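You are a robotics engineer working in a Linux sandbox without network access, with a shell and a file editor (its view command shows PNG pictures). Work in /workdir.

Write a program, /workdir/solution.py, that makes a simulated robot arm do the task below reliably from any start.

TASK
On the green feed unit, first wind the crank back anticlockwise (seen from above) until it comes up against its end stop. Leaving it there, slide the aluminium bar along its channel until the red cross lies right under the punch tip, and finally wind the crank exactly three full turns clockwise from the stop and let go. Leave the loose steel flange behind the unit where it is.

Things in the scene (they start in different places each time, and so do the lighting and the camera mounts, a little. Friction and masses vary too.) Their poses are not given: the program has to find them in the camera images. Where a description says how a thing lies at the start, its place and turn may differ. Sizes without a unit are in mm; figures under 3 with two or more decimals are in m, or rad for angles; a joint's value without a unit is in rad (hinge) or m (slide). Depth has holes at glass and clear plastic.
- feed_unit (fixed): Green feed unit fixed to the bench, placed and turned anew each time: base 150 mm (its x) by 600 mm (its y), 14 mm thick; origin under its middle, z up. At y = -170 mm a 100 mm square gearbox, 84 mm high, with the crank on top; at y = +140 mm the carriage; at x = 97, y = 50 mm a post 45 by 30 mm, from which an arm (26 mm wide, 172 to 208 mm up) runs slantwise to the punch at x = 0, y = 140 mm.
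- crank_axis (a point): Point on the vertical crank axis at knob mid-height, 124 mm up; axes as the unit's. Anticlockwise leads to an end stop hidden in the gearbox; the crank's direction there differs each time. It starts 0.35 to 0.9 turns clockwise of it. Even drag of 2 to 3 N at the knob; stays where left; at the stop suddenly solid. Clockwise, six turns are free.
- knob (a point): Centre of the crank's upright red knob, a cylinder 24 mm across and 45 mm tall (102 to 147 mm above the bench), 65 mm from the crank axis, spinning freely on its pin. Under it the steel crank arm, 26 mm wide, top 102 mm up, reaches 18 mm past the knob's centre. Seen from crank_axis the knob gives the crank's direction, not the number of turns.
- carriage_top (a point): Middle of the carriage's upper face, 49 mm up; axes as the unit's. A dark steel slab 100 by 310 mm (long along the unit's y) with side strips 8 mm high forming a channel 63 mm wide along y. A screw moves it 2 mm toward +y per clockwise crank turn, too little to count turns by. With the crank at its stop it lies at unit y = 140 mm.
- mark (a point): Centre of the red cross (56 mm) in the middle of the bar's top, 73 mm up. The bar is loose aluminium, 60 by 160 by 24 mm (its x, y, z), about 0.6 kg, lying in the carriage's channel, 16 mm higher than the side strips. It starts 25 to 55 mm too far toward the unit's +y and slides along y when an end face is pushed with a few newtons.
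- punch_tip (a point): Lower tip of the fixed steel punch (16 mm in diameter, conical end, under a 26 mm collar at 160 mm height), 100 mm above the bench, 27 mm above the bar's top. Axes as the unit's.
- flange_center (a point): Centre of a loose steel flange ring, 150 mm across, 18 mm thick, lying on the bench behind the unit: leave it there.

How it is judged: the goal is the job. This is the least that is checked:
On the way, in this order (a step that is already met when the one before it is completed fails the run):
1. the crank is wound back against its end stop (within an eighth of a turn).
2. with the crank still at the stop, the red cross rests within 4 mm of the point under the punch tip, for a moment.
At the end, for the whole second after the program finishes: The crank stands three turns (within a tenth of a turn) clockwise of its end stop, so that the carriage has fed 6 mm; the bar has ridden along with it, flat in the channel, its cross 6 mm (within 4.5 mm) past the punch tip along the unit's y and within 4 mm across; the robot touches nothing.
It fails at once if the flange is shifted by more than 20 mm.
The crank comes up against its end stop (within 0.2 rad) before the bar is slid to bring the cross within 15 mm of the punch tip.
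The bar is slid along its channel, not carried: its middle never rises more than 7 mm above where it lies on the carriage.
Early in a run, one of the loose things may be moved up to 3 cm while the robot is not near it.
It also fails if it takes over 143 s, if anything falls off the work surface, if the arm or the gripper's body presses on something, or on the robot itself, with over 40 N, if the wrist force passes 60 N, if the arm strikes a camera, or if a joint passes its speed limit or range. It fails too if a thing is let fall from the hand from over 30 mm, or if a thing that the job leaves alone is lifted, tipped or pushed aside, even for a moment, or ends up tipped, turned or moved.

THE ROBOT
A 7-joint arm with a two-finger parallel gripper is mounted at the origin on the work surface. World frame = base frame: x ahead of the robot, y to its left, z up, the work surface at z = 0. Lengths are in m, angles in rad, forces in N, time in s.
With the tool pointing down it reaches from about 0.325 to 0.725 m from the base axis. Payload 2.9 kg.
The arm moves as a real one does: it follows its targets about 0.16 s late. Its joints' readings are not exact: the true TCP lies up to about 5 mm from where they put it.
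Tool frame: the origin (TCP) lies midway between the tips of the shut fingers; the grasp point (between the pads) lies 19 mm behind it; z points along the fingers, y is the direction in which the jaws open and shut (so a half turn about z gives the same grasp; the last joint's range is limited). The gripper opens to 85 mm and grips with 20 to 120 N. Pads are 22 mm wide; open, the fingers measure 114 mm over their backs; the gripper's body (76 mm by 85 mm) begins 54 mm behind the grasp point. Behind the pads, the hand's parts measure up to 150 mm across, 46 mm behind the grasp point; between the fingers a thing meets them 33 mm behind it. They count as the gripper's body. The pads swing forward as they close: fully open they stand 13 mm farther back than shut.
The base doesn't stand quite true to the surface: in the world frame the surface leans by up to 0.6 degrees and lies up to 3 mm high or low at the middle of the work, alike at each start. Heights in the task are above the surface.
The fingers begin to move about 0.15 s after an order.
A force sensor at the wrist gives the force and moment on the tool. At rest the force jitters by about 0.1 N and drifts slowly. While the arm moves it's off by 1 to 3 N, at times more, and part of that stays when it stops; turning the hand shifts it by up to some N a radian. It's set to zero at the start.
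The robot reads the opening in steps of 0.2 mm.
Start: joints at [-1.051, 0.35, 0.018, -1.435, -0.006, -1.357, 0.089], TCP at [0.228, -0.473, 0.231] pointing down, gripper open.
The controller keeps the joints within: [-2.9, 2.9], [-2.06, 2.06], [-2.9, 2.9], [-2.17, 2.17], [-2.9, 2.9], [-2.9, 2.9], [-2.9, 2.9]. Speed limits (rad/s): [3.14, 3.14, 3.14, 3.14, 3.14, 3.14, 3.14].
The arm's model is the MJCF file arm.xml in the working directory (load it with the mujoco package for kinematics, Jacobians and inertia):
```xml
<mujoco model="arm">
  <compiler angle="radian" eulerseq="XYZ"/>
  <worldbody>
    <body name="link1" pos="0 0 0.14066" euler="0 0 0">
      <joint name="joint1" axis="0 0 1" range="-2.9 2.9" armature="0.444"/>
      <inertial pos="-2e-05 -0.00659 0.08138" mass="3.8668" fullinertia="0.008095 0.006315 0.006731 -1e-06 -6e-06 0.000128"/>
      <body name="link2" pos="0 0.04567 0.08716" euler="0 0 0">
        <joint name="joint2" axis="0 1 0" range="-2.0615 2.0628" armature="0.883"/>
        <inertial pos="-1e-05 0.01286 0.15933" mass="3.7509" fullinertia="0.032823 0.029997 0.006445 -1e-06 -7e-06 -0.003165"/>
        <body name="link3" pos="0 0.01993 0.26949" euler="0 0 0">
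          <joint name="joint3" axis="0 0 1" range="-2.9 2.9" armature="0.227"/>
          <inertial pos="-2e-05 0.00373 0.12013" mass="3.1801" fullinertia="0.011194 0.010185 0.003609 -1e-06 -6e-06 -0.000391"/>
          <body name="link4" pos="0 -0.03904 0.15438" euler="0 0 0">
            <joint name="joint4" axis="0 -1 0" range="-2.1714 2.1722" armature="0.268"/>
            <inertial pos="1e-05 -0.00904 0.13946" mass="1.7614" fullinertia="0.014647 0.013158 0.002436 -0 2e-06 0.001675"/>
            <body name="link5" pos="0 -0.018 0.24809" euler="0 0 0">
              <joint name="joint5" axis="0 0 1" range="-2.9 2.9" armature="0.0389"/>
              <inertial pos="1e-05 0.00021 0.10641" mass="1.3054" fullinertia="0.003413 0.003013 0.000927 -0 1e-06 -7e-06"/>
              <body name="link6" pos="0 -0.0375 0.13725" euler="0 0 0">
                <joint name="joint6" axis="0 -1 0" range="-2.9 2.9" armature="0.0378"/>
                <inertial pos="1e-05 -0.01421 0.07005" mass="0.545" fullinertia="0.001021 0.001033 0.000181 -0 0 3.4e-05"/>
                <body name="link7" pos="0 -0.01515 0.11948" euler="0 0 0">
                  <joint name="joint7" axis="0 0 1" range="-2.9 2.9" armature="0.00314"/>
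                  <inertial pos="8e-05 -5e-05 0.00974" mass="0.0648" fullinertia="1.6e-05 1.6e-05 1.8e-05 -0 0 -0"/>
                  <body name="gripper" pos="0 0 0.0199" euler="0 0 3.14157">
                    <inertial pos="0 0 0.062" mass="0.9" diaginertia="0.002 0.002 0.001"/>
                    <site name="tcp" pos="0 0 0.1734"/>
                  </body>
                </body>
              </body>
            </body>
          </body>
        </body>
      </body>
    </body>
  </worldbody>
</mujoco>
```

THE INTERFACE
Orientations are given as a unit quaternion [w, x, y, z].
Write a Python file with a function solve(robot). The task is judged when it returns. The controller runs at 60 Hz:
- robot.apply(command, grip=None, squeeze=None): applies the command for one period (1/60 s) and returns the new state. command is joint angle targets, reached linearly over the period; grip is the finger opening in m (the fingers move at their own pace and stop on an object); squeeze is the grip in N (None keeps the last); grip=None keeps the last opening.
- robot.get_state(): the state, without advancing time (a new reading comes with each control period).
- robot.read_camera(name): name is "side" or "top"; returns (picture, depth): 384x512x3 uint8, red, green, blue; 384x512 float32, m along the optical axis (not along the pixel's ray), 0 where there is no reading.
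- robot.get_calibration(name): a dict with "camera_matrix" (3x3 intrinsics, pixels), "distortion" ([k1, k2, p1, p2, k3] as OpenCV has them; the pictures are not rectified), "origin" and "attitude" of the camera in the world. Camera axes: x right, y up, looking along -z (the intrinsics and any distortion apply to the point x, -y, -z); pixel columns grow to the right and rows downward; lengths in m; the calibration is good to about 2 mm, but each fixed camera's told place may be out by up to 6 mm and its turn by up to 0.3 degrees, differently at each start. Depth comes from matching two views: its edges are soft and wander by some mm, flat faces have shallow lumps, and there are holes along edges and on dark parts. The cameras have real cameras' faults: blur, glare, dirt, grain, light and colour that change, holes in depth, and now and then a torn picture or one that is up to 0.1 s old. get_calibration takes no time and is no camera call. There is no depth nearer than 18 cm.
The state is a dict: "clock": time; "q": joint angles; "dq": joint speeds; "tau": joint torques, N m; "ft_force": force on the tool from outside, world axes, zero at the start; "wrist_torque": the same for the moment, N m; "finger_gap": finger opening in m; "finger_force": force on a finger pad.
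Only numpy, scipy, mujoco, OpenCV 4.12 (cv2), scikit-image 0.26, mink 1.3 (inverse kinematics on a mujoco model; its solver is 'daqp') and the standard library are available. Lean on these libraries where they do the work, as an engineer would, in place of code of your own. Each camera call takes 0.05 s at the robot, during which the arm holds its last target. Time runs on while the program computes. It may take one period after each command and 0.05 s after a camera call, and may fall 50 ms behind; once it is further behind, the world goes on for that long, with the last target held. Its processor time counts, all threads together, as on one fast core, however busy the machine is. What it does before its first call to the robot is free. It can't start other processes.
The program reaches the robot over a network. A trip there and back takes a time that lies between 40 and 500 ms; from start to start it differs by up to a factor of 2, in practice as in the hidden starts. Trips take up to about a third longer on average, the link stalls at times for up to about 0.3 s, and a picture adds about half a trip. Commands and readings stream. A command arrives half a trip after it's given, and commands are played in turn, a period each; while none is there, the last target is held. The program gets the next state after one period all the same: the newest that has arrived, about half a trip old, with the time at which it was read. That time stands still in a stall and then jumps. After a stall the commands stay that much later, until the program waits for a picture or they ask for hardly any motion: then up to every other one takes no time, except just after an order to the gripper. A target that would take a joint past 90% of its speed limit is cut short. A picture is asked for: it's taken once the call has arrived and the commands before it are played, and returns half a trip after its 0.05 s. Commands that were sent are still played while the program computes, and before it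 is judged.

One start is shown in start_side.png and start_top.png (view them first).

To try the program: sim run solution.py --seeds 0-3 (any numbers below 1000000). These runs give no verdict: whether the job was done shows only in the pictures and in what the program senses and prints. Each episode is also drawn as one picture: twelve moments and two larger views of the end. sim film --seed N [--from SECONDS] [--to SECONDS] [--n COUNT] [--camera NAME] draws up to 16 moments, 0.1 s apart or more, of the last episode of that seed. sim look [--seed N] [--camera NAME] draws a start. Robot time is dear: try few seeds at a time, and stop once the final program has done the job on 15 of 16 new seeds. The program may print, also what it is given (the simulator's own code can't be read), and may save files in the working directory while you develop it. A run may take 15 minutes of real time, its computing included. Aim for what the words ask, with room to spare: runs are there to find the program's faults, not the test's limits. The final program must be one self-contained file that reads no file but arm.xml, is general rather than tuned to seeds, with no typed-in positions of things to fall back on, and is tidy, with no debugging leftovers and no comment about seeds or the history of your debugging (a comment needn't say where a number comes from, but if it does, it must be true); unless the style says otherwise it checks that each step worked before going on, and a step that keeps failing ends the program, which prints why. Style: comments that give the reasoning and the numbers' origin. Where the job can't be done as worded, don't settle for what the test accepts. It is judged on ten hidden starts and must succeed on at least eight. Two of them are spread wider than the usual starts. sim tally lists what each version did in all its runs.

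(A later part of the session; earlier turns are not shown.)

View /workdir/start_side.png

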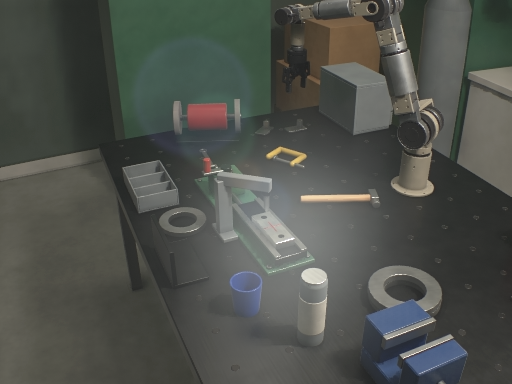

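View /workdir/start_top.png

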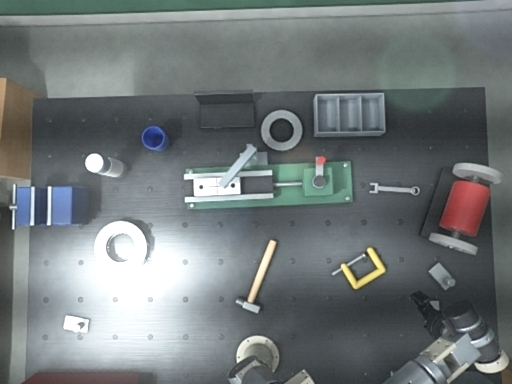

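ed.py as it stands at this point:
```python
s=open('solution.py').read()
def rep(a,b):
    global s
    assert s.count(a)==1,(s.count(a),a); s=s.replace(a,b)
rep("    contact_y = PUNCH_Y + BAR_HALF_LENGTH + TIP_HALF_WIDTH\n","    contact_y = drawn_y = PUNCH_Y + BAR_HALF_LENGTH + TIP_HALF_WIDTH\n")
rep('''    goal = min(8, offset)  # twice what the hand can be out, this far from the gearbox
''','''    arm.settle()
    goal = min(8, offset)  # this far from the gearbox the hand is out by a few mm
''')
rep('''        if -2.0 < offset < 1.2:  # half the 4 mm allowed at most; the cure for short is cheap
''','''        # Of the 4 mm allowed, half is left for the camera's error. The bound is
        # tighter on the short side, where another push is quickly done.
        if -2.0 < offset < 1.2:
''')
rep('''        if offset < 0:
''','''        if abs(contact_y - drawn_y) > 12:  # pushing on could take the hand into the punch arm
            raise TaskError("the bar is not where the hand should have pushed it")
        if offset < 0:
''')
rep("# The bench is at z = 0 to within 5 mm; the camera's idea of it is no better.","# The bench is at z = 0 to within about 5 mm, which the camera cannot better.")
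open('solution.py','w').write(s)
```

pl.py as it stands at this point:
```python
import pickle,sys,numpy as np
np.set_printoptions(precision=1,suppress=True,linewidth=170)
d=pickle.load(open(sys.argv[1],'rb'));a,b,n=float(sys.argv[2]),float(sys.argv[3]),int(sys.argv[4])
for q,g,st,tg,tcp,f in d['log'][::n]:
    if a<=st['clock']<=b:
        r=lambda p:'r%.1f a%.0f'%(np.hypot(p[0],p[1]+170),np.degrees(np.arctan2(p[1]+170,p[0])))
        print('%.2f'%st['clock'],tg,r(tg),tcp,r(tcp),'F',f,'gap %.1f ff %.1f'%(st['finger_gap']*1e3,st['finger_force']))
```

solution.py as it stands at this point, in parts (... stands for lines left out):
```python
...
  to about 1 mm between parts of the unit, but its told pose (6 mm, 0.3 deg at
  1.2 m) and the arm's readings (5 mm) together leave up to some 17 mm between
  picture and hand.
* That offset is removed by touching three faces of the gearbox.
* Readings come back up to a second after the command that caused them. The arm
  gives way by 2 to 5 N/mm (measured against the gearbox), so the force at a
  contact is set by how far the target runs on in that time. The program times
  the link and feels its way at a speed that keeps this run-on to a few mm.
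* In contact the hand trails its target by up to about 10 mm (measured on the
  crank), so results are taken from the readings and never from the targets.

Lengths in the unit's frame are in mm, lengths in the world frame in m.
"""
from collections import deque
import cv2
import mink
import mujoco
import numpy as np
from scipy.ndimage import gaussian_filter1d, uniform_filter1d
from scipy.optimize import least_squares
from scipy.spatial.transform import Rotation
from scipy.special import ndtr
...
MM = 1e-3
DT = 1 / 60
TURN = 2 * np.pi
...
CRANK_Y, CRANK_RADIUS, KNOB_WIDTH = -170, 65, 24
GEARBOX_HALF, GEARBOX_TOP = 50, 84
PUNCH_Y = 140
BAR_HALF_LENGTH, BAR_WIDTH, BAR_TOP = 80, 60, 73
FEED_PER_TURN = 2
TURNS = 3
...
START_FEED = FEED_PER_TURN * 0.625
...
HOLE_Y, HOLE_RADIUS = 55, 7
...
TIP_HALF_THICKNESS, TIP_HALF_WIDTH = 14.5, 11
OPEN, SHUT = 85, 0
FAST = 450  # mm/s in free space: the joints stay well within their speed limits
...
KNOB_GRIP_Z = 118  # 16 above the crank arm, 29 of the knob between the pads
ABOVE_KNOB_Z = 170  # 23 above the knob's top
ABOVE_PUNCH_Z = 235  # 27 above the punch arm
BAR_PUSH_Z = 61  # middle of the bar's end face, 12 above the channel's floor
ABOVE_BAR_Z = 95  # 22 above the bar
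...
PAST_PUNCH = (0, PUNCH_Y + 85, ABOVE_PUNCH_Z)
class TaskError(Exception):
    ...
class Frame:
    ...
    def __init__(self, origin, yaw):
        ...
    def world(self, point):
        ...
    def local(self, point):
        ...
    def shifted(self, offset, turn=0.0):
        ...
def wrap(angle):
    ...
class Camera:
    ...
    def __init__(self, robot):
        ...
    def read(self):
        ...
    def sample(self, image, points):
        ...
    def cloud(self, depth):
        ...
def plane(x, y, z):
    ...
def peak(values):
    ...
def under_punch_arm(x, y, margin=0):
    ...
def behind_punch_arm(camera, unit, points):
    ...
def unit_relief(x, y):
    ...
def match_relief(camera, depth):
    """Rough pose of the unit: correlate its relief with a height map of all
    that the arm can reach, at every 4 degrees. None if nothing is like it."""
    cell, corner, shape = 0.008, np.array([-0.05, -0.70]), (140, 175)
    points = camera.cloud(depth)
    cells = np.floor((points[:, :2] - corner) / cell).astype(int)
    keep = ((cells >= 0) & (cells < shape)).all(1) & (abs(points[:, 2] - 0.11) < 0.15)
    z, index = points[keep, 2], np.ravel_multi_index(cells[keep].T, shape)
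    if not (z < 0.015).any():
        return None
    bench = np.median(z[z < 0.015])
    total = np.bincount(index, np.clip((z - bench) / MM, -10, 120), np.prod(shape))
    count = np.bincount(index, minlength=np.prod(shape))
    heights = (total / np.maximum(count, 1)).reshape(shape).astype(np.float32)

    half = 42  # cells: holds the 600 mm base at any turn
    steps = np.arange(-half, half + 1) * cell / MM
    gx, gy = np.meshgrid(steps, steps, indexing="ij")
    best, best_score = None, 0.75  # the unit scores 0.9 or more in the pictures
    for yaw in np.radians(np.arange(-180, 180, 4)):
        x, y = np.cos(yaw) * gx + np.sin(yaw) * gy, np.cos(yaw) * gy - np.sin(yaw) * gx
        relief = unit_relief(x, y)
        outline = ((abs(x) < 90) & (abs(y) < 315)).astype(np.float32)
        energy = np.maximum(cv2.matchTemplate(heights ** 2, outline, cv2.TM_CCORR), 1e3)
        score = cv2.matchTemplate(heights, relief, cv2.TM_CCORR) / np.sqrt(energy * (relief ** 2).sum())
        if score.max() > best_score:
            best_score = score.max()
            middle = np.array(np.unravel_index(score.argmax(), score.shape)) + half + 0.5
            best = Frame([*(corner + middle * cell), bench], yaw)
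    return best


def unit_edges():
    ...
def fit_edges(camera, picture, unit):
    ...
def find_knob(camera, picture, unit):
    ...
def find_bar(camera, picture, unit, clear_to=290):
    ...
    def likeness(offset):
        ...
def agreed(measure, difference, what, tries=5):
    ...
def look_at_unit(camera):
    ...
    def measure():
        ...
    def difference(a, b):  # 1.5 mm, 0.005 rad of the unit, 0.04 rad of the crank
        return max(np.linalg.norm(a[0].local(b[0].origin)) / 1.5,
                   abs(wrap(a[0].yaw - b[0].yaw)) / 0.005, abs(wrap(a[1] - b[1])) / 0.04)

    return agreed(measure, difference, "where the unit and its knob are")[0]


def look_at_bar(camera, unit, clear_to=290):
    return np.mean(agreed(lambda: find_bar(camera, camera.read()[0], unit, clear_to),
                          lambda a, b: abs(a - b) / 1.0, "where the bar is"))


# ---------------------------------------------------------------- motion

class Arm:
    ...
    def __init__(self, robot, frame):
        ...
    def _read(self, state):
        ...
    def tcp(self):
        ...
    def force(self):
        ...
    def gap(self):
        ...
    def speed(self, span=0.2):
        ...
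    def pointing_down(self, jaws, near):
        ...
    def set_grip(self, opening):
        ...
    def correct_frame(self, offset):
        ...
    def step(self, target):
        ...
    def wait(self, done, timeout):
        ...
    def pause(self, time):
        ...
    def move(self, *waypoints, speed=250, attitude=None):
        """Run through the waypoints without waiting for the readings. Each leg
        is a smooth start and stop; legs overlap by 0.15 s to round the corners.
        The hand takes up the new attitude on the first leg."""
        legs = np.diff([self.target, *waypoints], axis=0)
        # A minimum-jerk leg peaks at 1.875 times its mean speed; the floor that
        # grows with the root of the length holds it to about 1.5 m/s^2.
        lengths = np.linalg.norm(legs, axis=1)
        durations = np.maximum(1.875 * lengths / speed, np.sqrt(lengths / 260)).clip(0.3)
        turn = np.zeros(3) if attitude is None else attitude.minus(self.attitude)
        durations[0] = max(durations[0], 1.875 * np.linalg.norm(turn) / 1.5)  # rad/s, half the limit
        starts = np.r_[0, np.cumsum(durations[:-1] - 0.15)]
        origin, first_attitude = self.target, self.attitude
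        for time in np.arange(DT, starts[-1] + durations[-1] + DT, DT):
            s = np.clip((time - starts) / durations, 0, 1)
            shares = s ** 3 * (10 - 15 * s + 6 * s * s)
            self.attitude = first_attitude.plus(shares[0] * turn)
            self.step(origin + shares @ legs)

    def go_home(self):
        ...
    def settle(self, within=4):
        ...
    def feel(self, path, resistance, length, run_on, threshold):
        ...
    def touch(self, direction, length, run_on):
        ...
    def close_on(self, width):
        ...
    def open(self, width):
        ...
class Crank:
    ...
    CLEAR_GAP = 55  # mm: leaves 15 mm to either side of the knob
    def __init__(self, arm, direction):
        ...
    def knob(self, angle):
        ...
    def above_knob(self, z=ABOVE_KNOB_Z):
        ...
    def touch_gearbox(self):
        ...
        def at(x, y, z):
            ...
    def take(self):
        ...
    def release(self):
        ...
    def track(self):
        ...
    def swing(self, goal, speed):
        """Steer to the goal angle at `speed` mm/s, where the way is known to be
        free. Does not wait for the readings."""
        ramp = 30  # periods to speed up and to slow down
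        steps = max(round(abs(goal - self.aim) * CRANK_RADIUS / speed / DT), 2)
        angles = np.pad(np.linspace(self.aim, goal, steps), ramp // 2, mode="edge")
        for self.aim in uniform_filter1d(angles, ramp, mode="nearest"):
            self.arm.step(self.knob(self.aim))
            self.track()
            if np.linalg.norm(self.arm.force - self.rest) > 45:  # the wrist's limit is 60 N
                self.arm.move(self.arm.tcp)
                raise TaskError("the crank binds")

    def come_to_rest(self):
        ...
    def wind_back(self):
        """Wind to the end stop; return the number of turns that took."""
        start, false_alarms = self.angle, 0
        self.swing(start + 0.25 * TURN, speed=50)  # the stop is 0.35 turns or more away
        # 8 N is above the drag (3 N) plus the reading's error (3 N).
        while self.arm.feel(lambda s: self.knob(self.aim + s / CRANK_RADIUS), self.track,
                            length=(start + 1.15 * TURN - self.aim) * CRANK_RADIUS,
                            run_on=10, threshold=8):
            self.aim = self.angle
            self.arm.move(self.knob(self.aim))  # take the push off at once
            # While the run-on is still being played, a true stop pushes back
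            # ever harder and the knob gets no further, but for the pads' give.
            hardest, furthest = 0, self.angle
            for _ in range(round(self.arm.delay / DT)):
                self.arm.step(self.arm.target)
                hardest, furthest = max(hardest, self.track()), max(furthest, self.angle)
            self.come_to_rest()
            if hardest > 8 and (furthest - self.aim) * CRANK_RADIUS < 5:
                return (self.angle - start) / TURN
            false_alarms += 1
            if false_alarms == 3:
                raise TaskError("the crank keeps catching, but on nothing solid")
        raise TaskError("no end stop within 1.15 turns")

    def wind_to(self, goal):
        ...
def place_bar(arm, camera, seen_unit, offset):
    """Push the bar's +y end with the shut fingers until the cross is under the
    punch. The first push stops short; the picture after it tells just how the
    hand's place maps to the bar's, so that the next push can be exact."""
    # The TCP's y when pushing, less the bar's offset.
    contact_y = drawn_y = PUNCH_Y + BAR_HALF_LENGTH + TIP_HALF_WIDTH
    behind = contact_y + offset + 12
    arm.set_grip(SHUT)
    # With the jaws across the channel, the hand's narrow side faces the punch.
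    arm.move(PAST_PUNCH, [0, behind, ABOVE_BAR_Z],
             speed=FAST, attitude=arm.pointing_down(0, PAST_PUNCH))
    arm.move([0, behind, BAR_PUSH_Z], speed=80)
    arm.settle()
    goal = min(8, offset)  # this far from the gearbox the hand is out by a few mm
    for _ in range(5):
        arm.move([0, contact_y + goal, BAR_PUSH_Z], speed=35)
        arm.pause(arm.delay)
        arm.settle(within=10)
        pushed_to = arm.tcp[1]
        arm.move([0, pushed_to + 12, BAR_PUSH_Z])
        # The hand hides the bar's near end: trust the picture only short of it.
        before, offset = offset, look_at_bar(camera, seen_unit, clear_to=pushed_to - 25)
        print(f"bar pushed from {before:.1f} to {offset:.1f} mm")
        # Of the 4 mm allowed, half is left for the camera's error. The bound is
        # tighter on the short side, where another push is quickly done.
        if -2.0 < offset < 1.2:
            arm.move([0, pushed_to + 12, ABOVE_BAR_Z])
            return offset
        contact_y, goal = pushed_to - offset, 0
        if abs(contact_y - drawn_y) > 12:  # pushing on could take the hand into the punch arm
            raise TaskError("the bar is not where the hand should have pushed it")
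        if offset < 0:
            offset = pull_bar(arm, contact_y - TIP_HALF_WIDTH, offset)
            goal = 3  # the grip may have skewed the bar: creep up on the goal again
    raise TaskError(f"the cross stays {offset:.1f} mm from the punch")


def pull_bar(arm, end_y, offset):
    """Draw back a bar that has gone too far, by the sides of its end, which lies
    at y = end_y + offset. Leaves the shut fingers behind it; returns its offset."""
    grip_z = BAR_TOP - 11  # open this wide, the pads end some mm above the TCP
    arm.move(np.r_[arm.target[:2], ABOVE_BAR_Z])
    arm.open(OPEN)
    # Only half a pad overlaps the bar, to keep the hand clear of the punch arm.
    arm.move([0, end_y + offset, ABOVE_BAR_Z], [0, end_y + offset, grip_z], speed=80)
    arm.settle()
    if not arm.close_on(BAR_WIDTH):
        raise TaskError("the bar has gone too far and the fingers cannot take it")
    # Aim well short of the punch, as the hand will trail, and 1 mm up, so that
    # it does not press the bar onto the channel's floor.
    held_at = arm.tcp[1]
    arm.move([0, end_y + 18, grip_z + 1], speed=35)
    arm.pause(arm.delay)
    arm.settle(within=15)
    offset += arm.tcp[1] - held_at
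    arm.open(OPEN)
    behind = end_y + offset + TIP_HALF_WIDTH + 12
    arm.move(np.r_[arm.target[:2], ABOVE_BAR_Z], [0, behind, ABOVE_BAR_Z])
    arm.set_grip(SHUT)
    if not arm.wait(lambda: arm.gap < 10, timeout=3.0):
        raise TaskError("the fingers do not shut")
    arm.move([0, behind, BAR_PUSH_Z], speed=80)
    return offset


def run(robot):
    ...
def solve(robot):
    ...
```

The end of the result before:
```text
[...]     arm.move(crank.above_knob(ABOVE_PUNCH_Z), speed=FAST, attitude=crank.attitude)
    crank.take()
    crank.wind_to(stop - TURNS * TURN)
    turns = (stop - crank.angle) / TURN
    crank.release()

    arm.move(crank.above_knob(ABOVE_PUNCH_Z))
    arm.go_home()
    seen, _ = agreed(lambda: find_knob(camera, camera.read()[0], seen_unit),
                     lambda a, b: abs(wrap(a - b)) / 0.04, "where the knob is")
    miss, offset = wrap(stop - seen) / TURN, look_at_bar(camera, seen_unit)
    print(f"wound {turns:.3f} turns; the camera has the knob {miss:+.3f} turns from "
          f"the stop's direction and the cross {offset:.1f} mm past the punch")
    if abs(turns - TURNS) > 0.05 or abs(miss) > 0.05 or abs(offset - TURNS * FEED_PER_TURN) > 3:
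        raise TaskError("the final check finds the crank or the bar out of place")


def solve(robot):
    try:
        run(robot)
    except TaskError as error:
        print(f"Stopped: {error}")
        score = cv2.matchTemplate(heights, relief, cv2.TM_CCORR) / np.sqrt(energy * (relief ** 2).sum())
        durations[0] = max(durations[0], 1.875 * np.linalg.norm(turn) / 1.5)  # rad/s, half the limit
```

```bash
cd /workdir; cat > ed.py <<'E'
s=open('solution.py').read()
def rep(a,b):
    global s
    assert s.count(a)==1,(s.count(a),a); s=s.replace(a,b)
rep('''        self.swing(start + 0.25 * TURN, speed=50)  # the stop is 0.35 turns or more away
        # 8 N is above the drag (3 N) plus the reading's error (3 N).
''','''        # The stop is at most 0.9 turns away: give up a quarter turn past that.
        # 8 N is above the drag (3 N) plus the reading's error (3 N).
''')
rep('''        for self.aim in uniform_filter1d(angles, ramp, mode="nearest"):
            self.arm.step(self.knob(self.aim))
''','''        self.aim = goal
        for angle in uniform_filter1d(angles, ramp, mode="nearest"):
            self.arm.step(self.knob(angle))
''')
rep("keeps this run-on to a few mm.","keeps this run-on to 5 to 10 mm.")
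rep('''        score = cv2.matchTemplate(heights, relief, cv2.TM_CCORR) / np.sqrt(energy * (relief ** 2).sum())
''','''        score = cv2.matchTemplate(heights, relief, cv2.TM_CCORR)
        score /= np.sqrt(energy * (relief ** 2).sum())
''')
rep('''        durations[0] = max(durations[0], 1.875 * np.linalg.norm(turn) / 1.5)  # rad/s, half the limit
''','''        turn_speed = 1.5  # rad/s, half the joints' limit
        durations[0] = max(durations[0], 1.875 * np.linalg.norm(turn) / turn_speed)
''')
rep('''lambda a, b: abs(a - b) / 1.0, "where the bar is"))''','''lambda a, b: abs(a - b), "where the bar is"))''')
rep('''def look_at_bar(camera, unit, clear_to=290):
''','''def look_at_bar(camera, unit, clear_to=290):
    """The bar's offset, as the mean of two pictures that agree within 1 mm."""
''')
rep('''            arm.move([0, pushed_to + 12, ABOVE_BAR_Z])
            return offset
''','''            arm.move([0, pushed_to + 12, ABOVE_BAR_Z])
            return
''')
open('solution.py','w').write(s)
E
python ed.py; sed -n '/^class Arm/,/def feel/p' solution.py; sim run solution.py --seeds 200-203
```

```text
class Arm:
    """Streams TCP targets. Positions and forces are in `frame`, the unit's."""

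    def __init__(self, robot, frame):
        self.robot, self.frame = robot, frame
        self.model = mujoco.MjModel.from_xml_path("arm.xml")
        # Keep the elbow bent: at the very edge of the reach the hand then
        # leans a little, where a straight arm would need huge joint speeds.
        self.model.jnt_range[3, 1] = -0.35
        self.data = mujoco.MjData(self.model)
        self.grip = OPEN
        self.delay = 0.85  # s from a command to its reading; the worst, until timed
        self.order = None  # a finger order being timed: [gap then, time since]
        self.history = deque(maxlen=60)  # (time, TCP in the world), the last second
        self._read(robot.get_state())

        q = self.state["q"]
        self.configuration = mink.Configuration(self.model, q)
        self.tool_task = mink.FrameTask("tcp", "site", position_cost=1.0, orientation_cost=0.06)
        # The spare degree of freedom is spent on keeping joint 3 at zero.
        self.posture_task = mink.PostureTask(self.model, cost=[0, 0, 0.02, 0, 0, 0, 0])
        self.posture_task.set_target(np.zeros(7))
        self.limits = [mink.ConfigurationLimit(self.model)]
        self.target = self.tcp
        self.attitude = mink.SO3.from_matrix(self.data.site("tcp").xmat.reshape(3, 3))
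        self.home = self.history[-1][1], self.attitude
        # Joint 7 follows the base's turn less the hand's: it is at zero when the
        # jaws point this far round from the hand's bearing.
        jaws = self.attitude.as_matrix()[:, 1]
        self.neutral_jaws = np.arctan2(jaws[1], jaws[0]) + q[6] - q[0]

    def _read(self, state):
        self.state = state
        self.data.qpos[:] = state["q"]
        mujoco.mj_kinematics(self.model, self.data)
        self.history.append((state["clock"], self.data.site("tcp").xpos.copy()))

    @property
    def tcp(self):
        return self.frame.local(self.history[-1][1])

    @property
    def force(self):
        return self.state["ft_force"] @ self.frame.axes

    @property
    def gap(self):
        return self.state["finger_gap"] / MM

    def speed(self, span=0.2):
        """Measured speed (mm/s), by the readings' own clock, which a stall stops."""
        now, here = self.history[-1]
        for then, there in reversed(self.history):
            if now - then >= span:
                return np.linalg.norm(here - there) / MM / (now - then)
        return np.inf

    def pointing_down(self, jaws, near):
        """The attitude with the jaws at this angle in the unit's frame. Of the
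        two like ones, that which keeps joint 7 more central at the point `near`."""
        x, y, _ = self.frame.world(near)
        yaw = self.frame.yaw + jaws
        yaw += np.pi * np.round((np.arctan2(y, x) + self.neutral_jaws - yaw) / np.pi)
        return mink.SO3.from_z_radians(yaw + np.pi / 2) @ mink.SO3.from_x_radians(np.pi)

    def set_grip(self, opening):
        """Order the fingers, and time the link by their answer: they start
        0.15 s after an order, about as late as the arm follows its target."""
        if opening != self.grip:
            self.grip, self.order = opening, [self.gap, 0.0]

    def correct_frame(self, offset):
        """The unit has turned out to lie at `offset` in the present frame."""
        self.frame = self.frame.shifted(offset)
        self.target = self.target - offset

    def step(self, target):
        """Send one period's target and take in the newest reading."""
        self.target = np.array(target, float)
        self.tool_task.set_target(
            mink.SE3.from_rotation_and_translation(self.attitude, self.frame.world(self.target)))
        for _ in range(2):
            velocity = mink.solve_ik(self.configuration, [self.tool_task, self.posture_task],
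                                     DT, "daqp", damping=1e-5, limits=self.limits)
            self.configuration.integrate_inplace(velocity, DT)
        # 40 N on each pad keeps the knob from slipping when it meets the stop.
        self._read(self.robot.apply(self.configuration.q, grip=self.grip * MM, squeeze=40))
        if self.order:
            self.order[1] += DT
            if abs(self.gap - self.order[0]) > 1:
                self.delay, self.order = max(self.order[1], 0.2), None

    def wait(self, done, timeout):
        """Hold the target until done() or the timeout; tell which."""
        for _ in range(round(timeout / DT)):
            self.step(self.target)
            if done():
                return True
        return False

    def pause(self, time):
        self.wait(lambda: False, time)

    def move(self, *waypoints, speed=250, attitude=None):
        """Run through the waypoints without waiting for the readings. Each leg
        is a smooth start and stop; legs overlap by 0.15 s to round the corners.
        The hand takes up the new attitude on the first leg."""
        legs = np.diff([self.target, *waypoints], axis=0)
        # A minimum-jerk leg peaks at 1.875 times its mean speed; the floor that
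        # grows with the root of the length holds it to about 1.5 m/s^2.
        lengths = np.linalg.norm(legs, axis=1)
        durations = np.maximum(1.875 * lengths / speed, np.sqrt(lengths / 260)).clip(0.3)
        turn = np.zeros(3) if attitude is None else attitude.minus(self.attitude)
        turn_speed = 1.5  # rad/s, half the joints' limit
        durations[0] = max(durations[0], 1.875 * np.linalg.norm(turn) / turn_speed)
        starts = np.r_[0, np.cumsum(durations[:-1] - 0.15)]
        origin, first_attitude = self.target, self.attitude
        for time in np.arange(DT, starts[-1] + durations[-1] + DT, DT):
            s = np.clip((time - starts) / durations, 0, 1)
            shares = s ** 3 * (10 - 15 * s + 6 * s * s)
            self.attitude = first_attitude.plus(shares[0] * turn)
            self.step(origin + shares @ legs)

    def go_home(self):
        """Return to the start pose, which is clear of the unit and the view."""
        point, attitude = self.home
        self.move(self.frame.local(point), speed=FAST, attitude=attitude)

    def settle(self, within=4):
        """Wait until the readings show the hand at rest at its target."""
        if not self.wait(lambda: np.linalg.norm(self.tcp - self.target) < within
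                         and self.speed(0.1) < 4, timeout=3.0):
            miss = np.linalg.norm(self.tcp - self.target)
            raise TaskError(f"the hand stays {miss:.0f} mm from its target: it is blocked")

    def feel(self, path, resistance, length, run_on, threshold):
seed 200: ran (91.35 s, 0.24 s of it while the program computed)
  peaks (forces smoothed over 0.04 s; joint_speed as a share of its limit): {'wrist_N': 22.82, 'joint_speed': 0.3}
  printed:
    end stop found after 0.65 turns
    bar pushed from 34.8 to 11.0 mm
    bar pushed from 11.0 to 0.5 mm
    wound 3.001 turns; the camera has the knob -0.005 turns from the stop's direction and the cross 6.5 mm past the punch
seed 201: ran (88.3 s, 0.23 s of it while the program computed)
  peaks (forces smoothed over 0.04 s; joint_speed as a share of its limit): {'wrist_N': 26.05, 'joint_speed': 0.3}
  printed:
    end stop found after 0.64 turns
    bar pushed from 39.4 to 10.0 mm
    bar pushed from 10.0 to 0.2 mm
    wound 3.001 turns; the camera has the knob +0.000 turns from the stop's direction and the cross 6.6 mm past the punch
seed 202: ran (86.83 s, 0.23 s of it while the program computed)
  peaks (forces smoothed over 0.04 s; joint_speed as a share of its limit): {'wrist_N': 26.37, 'joint_speed': 0.3}
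  printed:
    end stop found after 0.60 turns
    bar pushed from 48.9 to 7.9 mm
    bar pushed from 7.9 to 0.3 mm
    wound 3.000 turns; the camera has the knob +0.006 turns from the stop's direction and the cross 6.6 mm past the punch
seed 203: ran (100.21 s, 0.23 s of it while the program computed)
  peaks (forces smoothed over 0.04 s; joint_speed as a share of its limit): {'wrist_N': 33.77, 'joint_speed': 0.32}
  printed:
    end stop found after 0.82 turns
    bar pushed from 36.6 to 9.8 mm
    bar pushed from 9.8 to -0.1 mm
    wound 2.999 turns; the camera has the knob +0.002 turns from the stop's direction and the cross 6.8 mm past the punch
seed 200 drawn, picture: /workdir/pics/film_28_200.png
seed 201 drawn, picture: /workdir/pics/film_28_201.png
seed 202 drawn, picture: /workdir/pics/film_28_202.png
seed 203 drawn, picture: /workdir/pics/film_28_203.png
4 run
```

View /workdir/pics/film_28_203.png

```bash
cd /workdir; sim run solution.py --seeds 204-215
```

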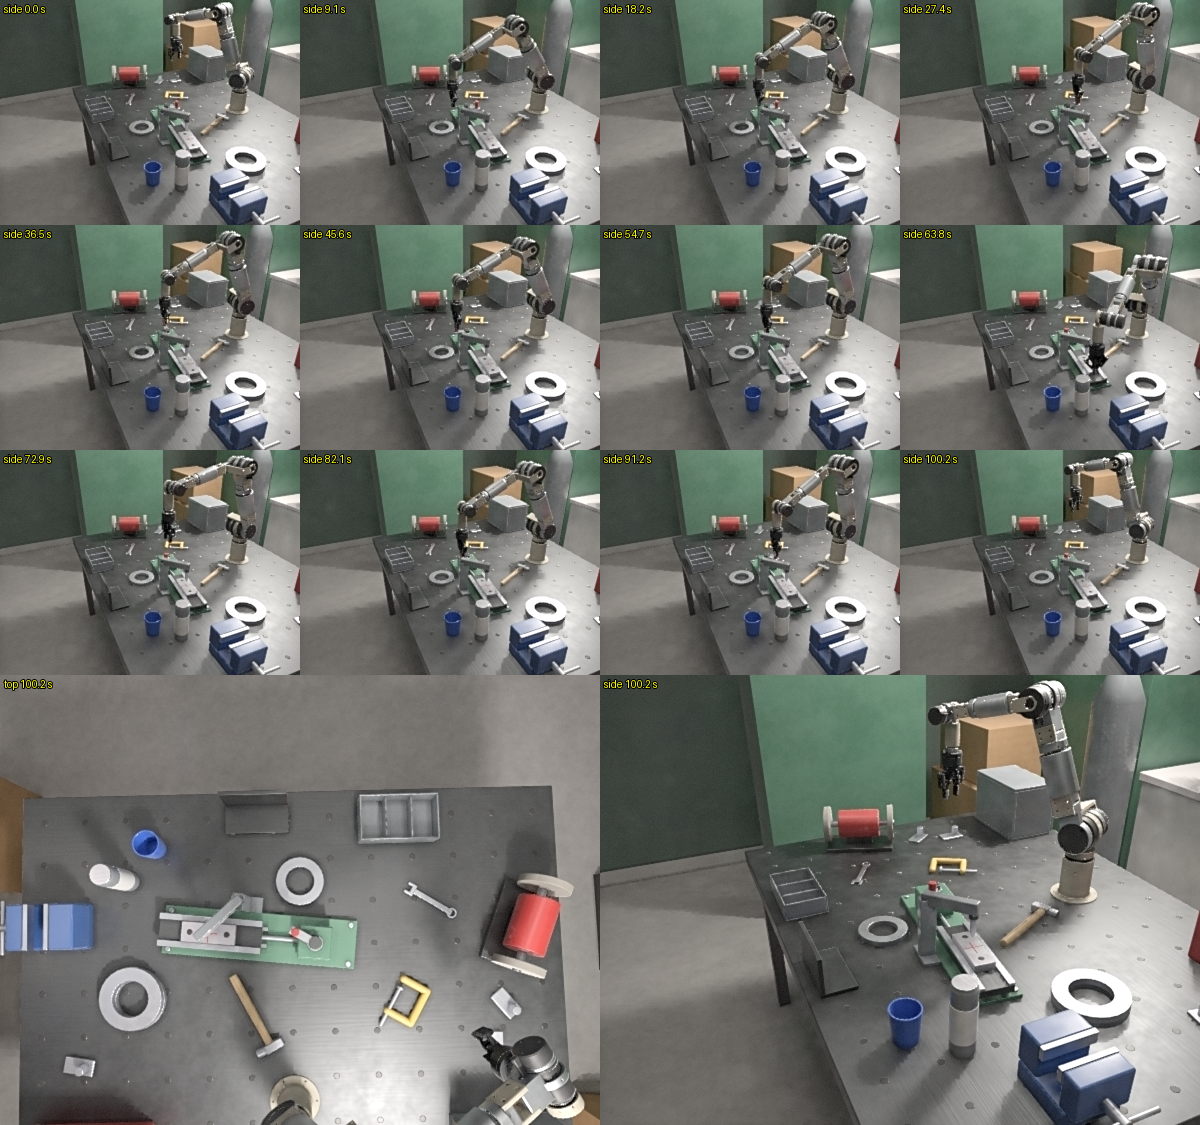

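```text
seed 204: ran (82.99 s, 0.23 s of it while the program computed)
  peaks (forces smoothed over 0.04 s; joint_speed as a share of its limit): {'wrist_N': 22.6, 'joint_speed': 0.31}
  printed:
    end stop found after 0.46 turns
    bar pushed from 32.4 to 9.9 mm
    bar pushed from 9.9 to 0.0 mm
    wound 3.004 turns; the camera has the knob +0.006 turns from the stop's direction and the cross 6.4 mm past the punch
seed 205: ran (80.95 s, 0.24 s of it while the program computed)
  peaks (forces smoothed over 0.04 s; joint_speed as a share of its limit): {'wrist_N': 23.59, 'joint_speed': 0.31}
  printed:
    end stop found after 0.43 turns
    bar pushed from 26.7 to 8.5 mm
    bar pushed from 8.5 to 0.3 mm
    wound 2.999 turns; the camera has the knob -0.001 turns from the stop's direction and the cross 6.3 mm past the punch
seed 206: ran (80.08 s, 0.22 s of it while the program computed)
  peaks (forces smoothed over 0.04 s; joint_speed as a share of its limit): {'wrist_N': 26.6, 'joint_speed': 0.32}
  printed:
    end stop found after 0.42 turns
    bar pushed from 49.9 to 10.5 mm
    bar pushed from 10.5 to -0.0 mm
    wound 2.996 turns; the camera has the knob -0.000 turns from the stop's direction and the cross 6.0 mm past the punch
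seed 207: ran (85.42 s, 0.23 s of it while the program computed)
  peaks (forces smoothed over 0.04 s; joint_speed as a share of its limit): {'wrist_N': 25.99, 'joint_speed': 0.3}
  printed:
    end stop found after 0.61 turns
    bar pushed from 32.0 to 10.7 mm
    bar pushed from 10.7 to 0.1 mm
    wound 3.007 turns; the camera has the knob +0.003 turns from the stop's direction and the cross 6.1 mm past the punch
seed 208: ran (100.87 s, 0.22 s of it while the program computed)
  peaks (forces smoothed over 0.04 s; joint_speed as a share of its limit): {'wrist_N': 31.29, 'joint_speed': 0.3}
  printed:
    end stop found after 0.77 turns
    bar pushed from 51.1 to 7.7 mm
    bar pushed from 7.7 to 0.1 mm
    wound 3.000 turns; the camera has the knob +0.000 turns from the stop's direction and the cross 6.4 mm past the punch
seed 209: ran (90.28 s, 0.22 s of it while the program computed)
  peaks (forces smoothed over 0.04 s; joint_speed as a share of its limit): {'wrist_N': 27.69, 'joint_speed': 0.34}
  printed:
    end stop found after 0.76 turns
    bar pushed from 44.7 to 8.3 mm
    bar pushed from 8.3 to 0.2 mm
    wound 3.001 turns; the camera has the knob +0.003 turns from the stop's direction and the cross 6.7 mm past the punch
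seed 210: ran (99.27 s, 0.21 s of it while the program computed)
  peaks (forces smoothed over 0.04 s; joint_speed as a share of its limit): {'wrist_N': 22.27, 'joint_speed': 0.31}
  printed:
    end stop found after 0.65 turns
    bar pushed from 37.1 to 8.0 mm
    bar pushed from 8.0 to 1.2 mm
    wound 2.997 turns; the camera has the knob -0.004 turns from the stop's direction and the cross 7.0 mm past the punch
seed 211: ran (102.84 s, 0.23 s of it while the program computed)
  peaks (forces smoothed over 0.04 s; joint_speed as a share of its limit): {'wrist_N': 28.14, 'joint_speed': 0.3}
  printed:
    end stop found after 0.89 turns
    bar pushed from 39.7 to 11.7 mm
    bar pushed from 11.7 to 0.2 mm
    wound 3.003 turns; the camera has the knob -0.002 turns from the stop's direction and the cross 5.6 mm past the punch
seed 212: ran (87.4 s, 0.21 s of it while the program computed)
  peaks (forces smoothed over 0.04 s; joint_speed as a share of its limit): {'wrist_N': 29.28, 'joint_speed': 0.31}
  printed:
    end stop found after 0.42 turns
    bar pushed from 42.8 to 7.0 mm
    bar pushed from 7.0 to 1.1 mm
    wound 3.000 turns; the camera has the knob +0.002 turns from the stop's direction and the cross 8.0 mm past the punch
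seed 213: ran (107.52 s, 0.2 s of it while the program computed)
  peaks (forces smoothed over 0.04 s; joint_speed as a share of its limit): {'wrist_N': 24.14, 'joint_speed': 0.3}
  printed:
    end stop found after 0.80 turns
    bar pushed from 25.9 to 10.6 mm
    bar pushed from 10.6 to 1.0 mm
    wound 3.000 turns; the camera has the knob -0.005 turns from the stop's direction and the cross 6.5 mm past the punch
seed 214: ran (88.28 s, 0.22 s of it while the program computed)
  peaks (forces smoothed over 0.04 s; joint_speed as a share of its limit): {'wrist_N': 30.29, 'joint_speed': 0.33}
  printed:
    end stop found after 0.80 turns
    bar pushed from 23.8 to 9.7 mm
    bar pushed from 9.7 to 0.2 mm
    wound 2.998 turns; the camera has the knob -0.010 turns from the stop's direction and the cross 7.7 mm past the punch
seed 215: ran (13.42 s, 0.21 s of it while the program computed)
  peaks (forces smoothed over 0.04 s; joint_speed as a share of its limit): {'wrist_N': 20.57, 'joint_speed': 0.26}
  printed:
    Stopped: the hand stays 4 mm from its target: it is blocked
seed 204 drawn, picture: /workdir/pics/film_40_204.png
seed 205 drawn, picture: /workdir/pics/film_40_205.png
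seed 206 drawn, picture: /workdir/pics/film_40_206.png
seed 207 drawn, picture: /workdir/pics/film_40_207.png
seed 208 drawn, picture: /workdir/pics/film_40_208.png
seed 209 drawn, picture: /workdir/pics/film_40_209.png
seed 210 drawn, picture: /workdir/pics/film_40_210.png
seed 211 drawn, picture: /workdir/pics/film_40_211.png
seed 212 drawn, picture: /workdir/pics/film_40_212.png
seed 213 drawn, picture: /workdir/pics/film_40_213.png
seed 214 drawn, picture: /workdir/pics/film_40_214.png
seed 215 drawn, picture: /workdir/pics/film_40_215.png
12 run
```

```bash
cd /workdir; cat solution.py wrap.py > t.py; sim run t.py --seeds 215 | tee /tmp/o; python pl.py $(grep -o 'data/r_[0-9]*.pkl' /tmp/o) 8.5 14 12
```

```text
seed 215: ran (13.42 s, 0.21 s of it while the program computed)
  peaks (forces smoothed over 0.04 s; joint_speed as a share of its limit): {'wrist_N': 20.57, 'joint_speed': 0.26}
  printed:
       [touch] t 4.0-8.0 Fmax 13.9 [  61.09 -138.15   68.12]
    Stopped: the hand stays 4 mm from its target: it is blocked
    data/r_517623.pkl unit [0.542 0.018 0.   ] 0.137 touch offset [0.1 0.  0. ] qmax [1.04 0.77 0.   1.51 0.01 1.45 0.25]
seed 215 drawn, picture: /workdir/pics/film_41_215.png
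1 run
8.54 [ 61.9 -85.5  68. ] r104.7 a54 [  61.5 -138.6   71. ] r69.0 a27 F [-0.3 -0.1  0.1] gap 0.0 ff 0.0
8.72 [ 36.2 -85.5  68. ] r91.9 a67 [  66.3 -140.1   69.5] r72.8 a24 F [-0.1 -0.1  0. ] gap 0.0 ff 0.0
8.94 [ 36.  -85.5  68. ] r91.8 a67 [  70.8 -110.2   65.1] r92.7 a40 F [-0.3  4.1 -1.4] gap 0.0 ff 0.0
9.15 [ 36.  -85.5  68. ] r91.8 a67 [ 58.8 -80.9  65.6] r106.7 a57 F [-0.4 -0.5 -0.2] gap 0.0 ff 0.0
9.30 [ 36.  -85.5  68. ] r91.8 a67 [ 42.1 -78.4  66.5] r100.8 a65 F [-0.3 -0.2 -0.1] gap 0.0 ff 0.0
9.53 [ 36.  -85.5  68. ] r91.8 a67 [ 37.5 -80.4  67.2] r97.2 a67 F [-0.5 -0.4 -0.1] gap 0.0 ff 0.0
9.68 [ 36.  -85.5  68. ] r91.8 a67 [ 36.3 -84.6  67.6] r92.8 a67 F [-0.4 -0.4 -0. ] gap 0.0 ff 0.0
9.93 [ 36.  -85.5  68. ] r91.8 a67 [ 35.  -89.7  68. ] r87.6 a66 F [-0.  0. -0.] gap 0.0 ff 0.0
10.13 [ 36.  -85.5  68. ] r91.8 a67 [ 34.9 -89.8  68. ] r87.4 a66 F [-0.2 -0.2 -0.2] gap 0.0 ff 0.0
10.34 [ 36.  -85.5  68. ] r91.8 a67 [ 34.9 -89.8  68. ] r87.4 a66 F [-0.2 -0.2 -0.2] gap 0.0 ff 0.0
10.54 [ 36.  -85.5  68. ] r91.8 a67 [ 34.9 -89.8  68. ] r87.4 a66 F [-0.3 -0.2 -0.2] gap 0.0 ff 0.0
10.72 [ 36.  -85.5  68. ] r91.8 a67 [ 34.9 -89.8  68. ] r87.4 a66 F [-0.3 -0.1 -0.2] gap 0.0 ff 0.0
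10.88 [ 36.  -85.5  68. ] r91.8 a67 [ 35.  -89.9  68. ] r87.5 a66 F [-0.1 -0.2 -0.2] gap 0.0 ff 0.0
11.16 [ 36.  -85.5  68. ] r91.8 a67 [ 35.1 -89.9  68. ] r87.5 a66 F [-0.3 -0.2  0.1] gap 0.0 ff 0.0
11.36 [ 36.  -85.5  68. ] r91.8 a67 [ 35.1 -89.9  68. ] r87.5 a66 F [-0.2 -0.2 -0.1] gap 0.0 ff 0.0
11.55 [ 36.  -85.5  68. ] r91.8 a67 [ 35.1 -89.9  68. ] r87.5 a66 F [-0.3 -0.3 -0.1] gap 0.0 ff 0.0
11.76 [ 36.  -85.5  68. ] r91.8 a67 [ 35.1 -89.9  68. ] r87.5 a66 F [-0.2 -0.2 -0. ] gap 0.0 ff 0.0
```

```bash
cd /workdir; cat > off2.py <<'E'
import pickle,glob
from solution import *
class R:
    def __init__(s,c):s.c=c
    def get_calibration(s,n):return s.c
for f in sorted(glob.glob('data/[gh]*.pkl')):
    d=pickle.load(open(f,'rb'));c=Camera(R(d['cal']['top']));im,dep=d['top'][0];im=im.astype('f4')
    u=fit_edges(c,im,match_relief(c,dep));b=find_bar(c,im,u)
    print(f,round(b,1),'one end %+.1f'%(find_bar(c,im,u,220+b-14)-b),'both, cropped %+.1f'%(find_bar(c,im,u,220+b+9)-b))
E
python off2.py
```

```text
data/g0_49697.pkl 30.0 one end -0.6 both, cropped -0.0
data/g1_49710.pkl 46.5 one end -0.7 both, cropped -0.0
data/g2_50139.pkl 26.4 one end -0.8 both, cropped -0.0
data/g3_51756.pkl 37.0 one end -0.3 both, cropped -0.0
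data/g4_65306.pkl 26.3 one end -0.5 both, cropped -0.0
data/g5_65800.pkl 49.3 one end -0.3 both, cropped -0.0
data/g6_66385.pkl 34.7 one end -0.6 both, cropped -0.0
data/g7_66758.pkl 30.2 one end -0.0 both, cropped -0.0
data/h516119.pkl 37.3 one end +0.4 both, cropped -0.0
data/h526048.pkl 50.4 one end -0.5 both, cropped -0.0
data/h529969.pkl 53.5 one end -0.9 both, cropped -0.0
data/h537193.pkl 35.8 one end -0.0 both, cropped -0.0
data/h537283.pkl 44.1 one end -0.4 both, cropped -0.0
data/h552088.pkl 50.0 one end +0.3 both, cropped -0.0
data/h553410.pkl 39.7 one end -0.4 both, cropped -0.0
```

```bash
cd /workdir; cat > ed.py <<'E'
s=open('solution.py').read()
def rep(a,b):
    global s
    assert s.count(a)==1,(s.count(a),a); s=s.replace(a,b)
rep('''        if not self.wait(lambda: np.linalg.norm(self.tcp - self.target) < within
                         and self.speed(0.1) < 4, timeout=3.0):
            miss = np.linalg.norm(self.tcp - self.target)
            raise''','''        if self.wait(lambda: np.linalg.norm(self.tcp - self.target) < within
                     and self.speed(0.1) < 4, timeout=3.0):
            return
        # Joint friction alone can hold the hand some mm off, but without force.
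        miss = np.linalg.norm(self.tcp - self.target)
        if miss > max(within, 9) or (miss > within and np.linalg.norm(self.force) > 10):
            raise''')
rep('''        arm.move([0, pushed_to + 12, BAR_PUSH_Z])
        # The hand hides the bar's near end: trust the picture only short of it.
        before, offset = offset, look_at_bar(camera, seen_unit, clear_to=pushed_to - 25)
''','''        # Back off until both ends of the bar show: a bright part looks larger
        # than it is, so one end alone reads up to 1 mm off.
        arm.move([0, pushed_to + 35, BAR_PUSH_Z])
        before, offset = offset, look_at_bar(camera, seen_unit, clear_to=pushed_to + 2)
''')
rep("            arm.move([0, pushed_to + 12, ABOVE_BAR_Z])\n","            arm.move(np.r_[arm.target[:2], ABOVE_BAR_Z])\n")
open('solution.py','w').write(s)
E
python ed.py; sim run solution.py --seeds 215 | grep -v drawn; sim run solution.py --seeds 300-303 | grep -v drawn
```

```text
seed 215: ran (87.56 s, 0.21 s of it while the program computed)
  peaks (forces smoothed over 0.04 s; joint_speed as a share of its limit): {'wrist_N': 23.03, 'joint_speed': 0.28}
  printed:
    end stop found after 0.40 turns
    bar pushed from 41.3 to 8.4 mm
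    bar pushed from 8.4 to 0.4 mm
    wound 2.997 turns; the camera has the knob -0.003 turns from the stop's direction and the cross 6.3 mm past the punch
1 run
seed 300: ran (95.76 s, 0.2 s of it while the program computed)
  peaks (forces smoothed over 0.04 s; joint_speed as a share of its limit): {'wrist_N': 28.5, 'joint_speed': 0.34}
  printed:
    end stop found after 0.80 turns
    bar pushed from 44.3 to 8.6 mm
    bar pushed from 8.6 to 0.2 mm
    wound 3.012 turns; the camera has the knob +0.011 turns from the stop's direction and the cross 6.2 mm past the punch
seed 301: ran (101.08 s, 0.2 s of it while the program computed)
  peaks (forces smoothed over 0.04 s; joint_speed as a share of its limit): {'wrist_N': 30.69, 'joint_speed': 0.32}
  printed:
    end stop found after 0.75 turns
    bar pushed from 24.4 to 8.6 mm
    bar pushed from 8.6 to -0.2 mm
    wound 3.002 turns; the camera has the knob +0.002 turns from the stop's direction and the cross 6.1 mm past the punch
seed 302: ran (84.77 s, 0.2 s of it while the program computed)
  peaks (forces smoothed over 0.04 s; joint_speed as a share of its limit): {'wrist_N': 33.6, 'joint_speed': 0.39}
  printed:
    end stop found after 0.47 turns
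    bar pushed from 45.3 to 8.3 mm
    bar pushed from 8.3 to 0.2 mm
    wound 3.003 turns; the camera has the knob +0.004 turns from the stop's direction and the cross 6.3 mm past the punch
seed 303: ran (88.21 s, 0.2 s of it while the program computed)
  peaks (forces smoothed over 0.04 s; joint_speed as a share of its limit): {'wrist_N': 23.34, 'joint_speed': 0.28}
  printed:
    end stop found after 0.42 turns
    bar pushed from 49.5 to 10.4 mm
    bar pushed from 10.4 to 0.6 mm
    wound 3.009 turns; the camera has the knob +0.013 turns from the stop's direction and the cross 6.9 mm past the punch
4 run
```

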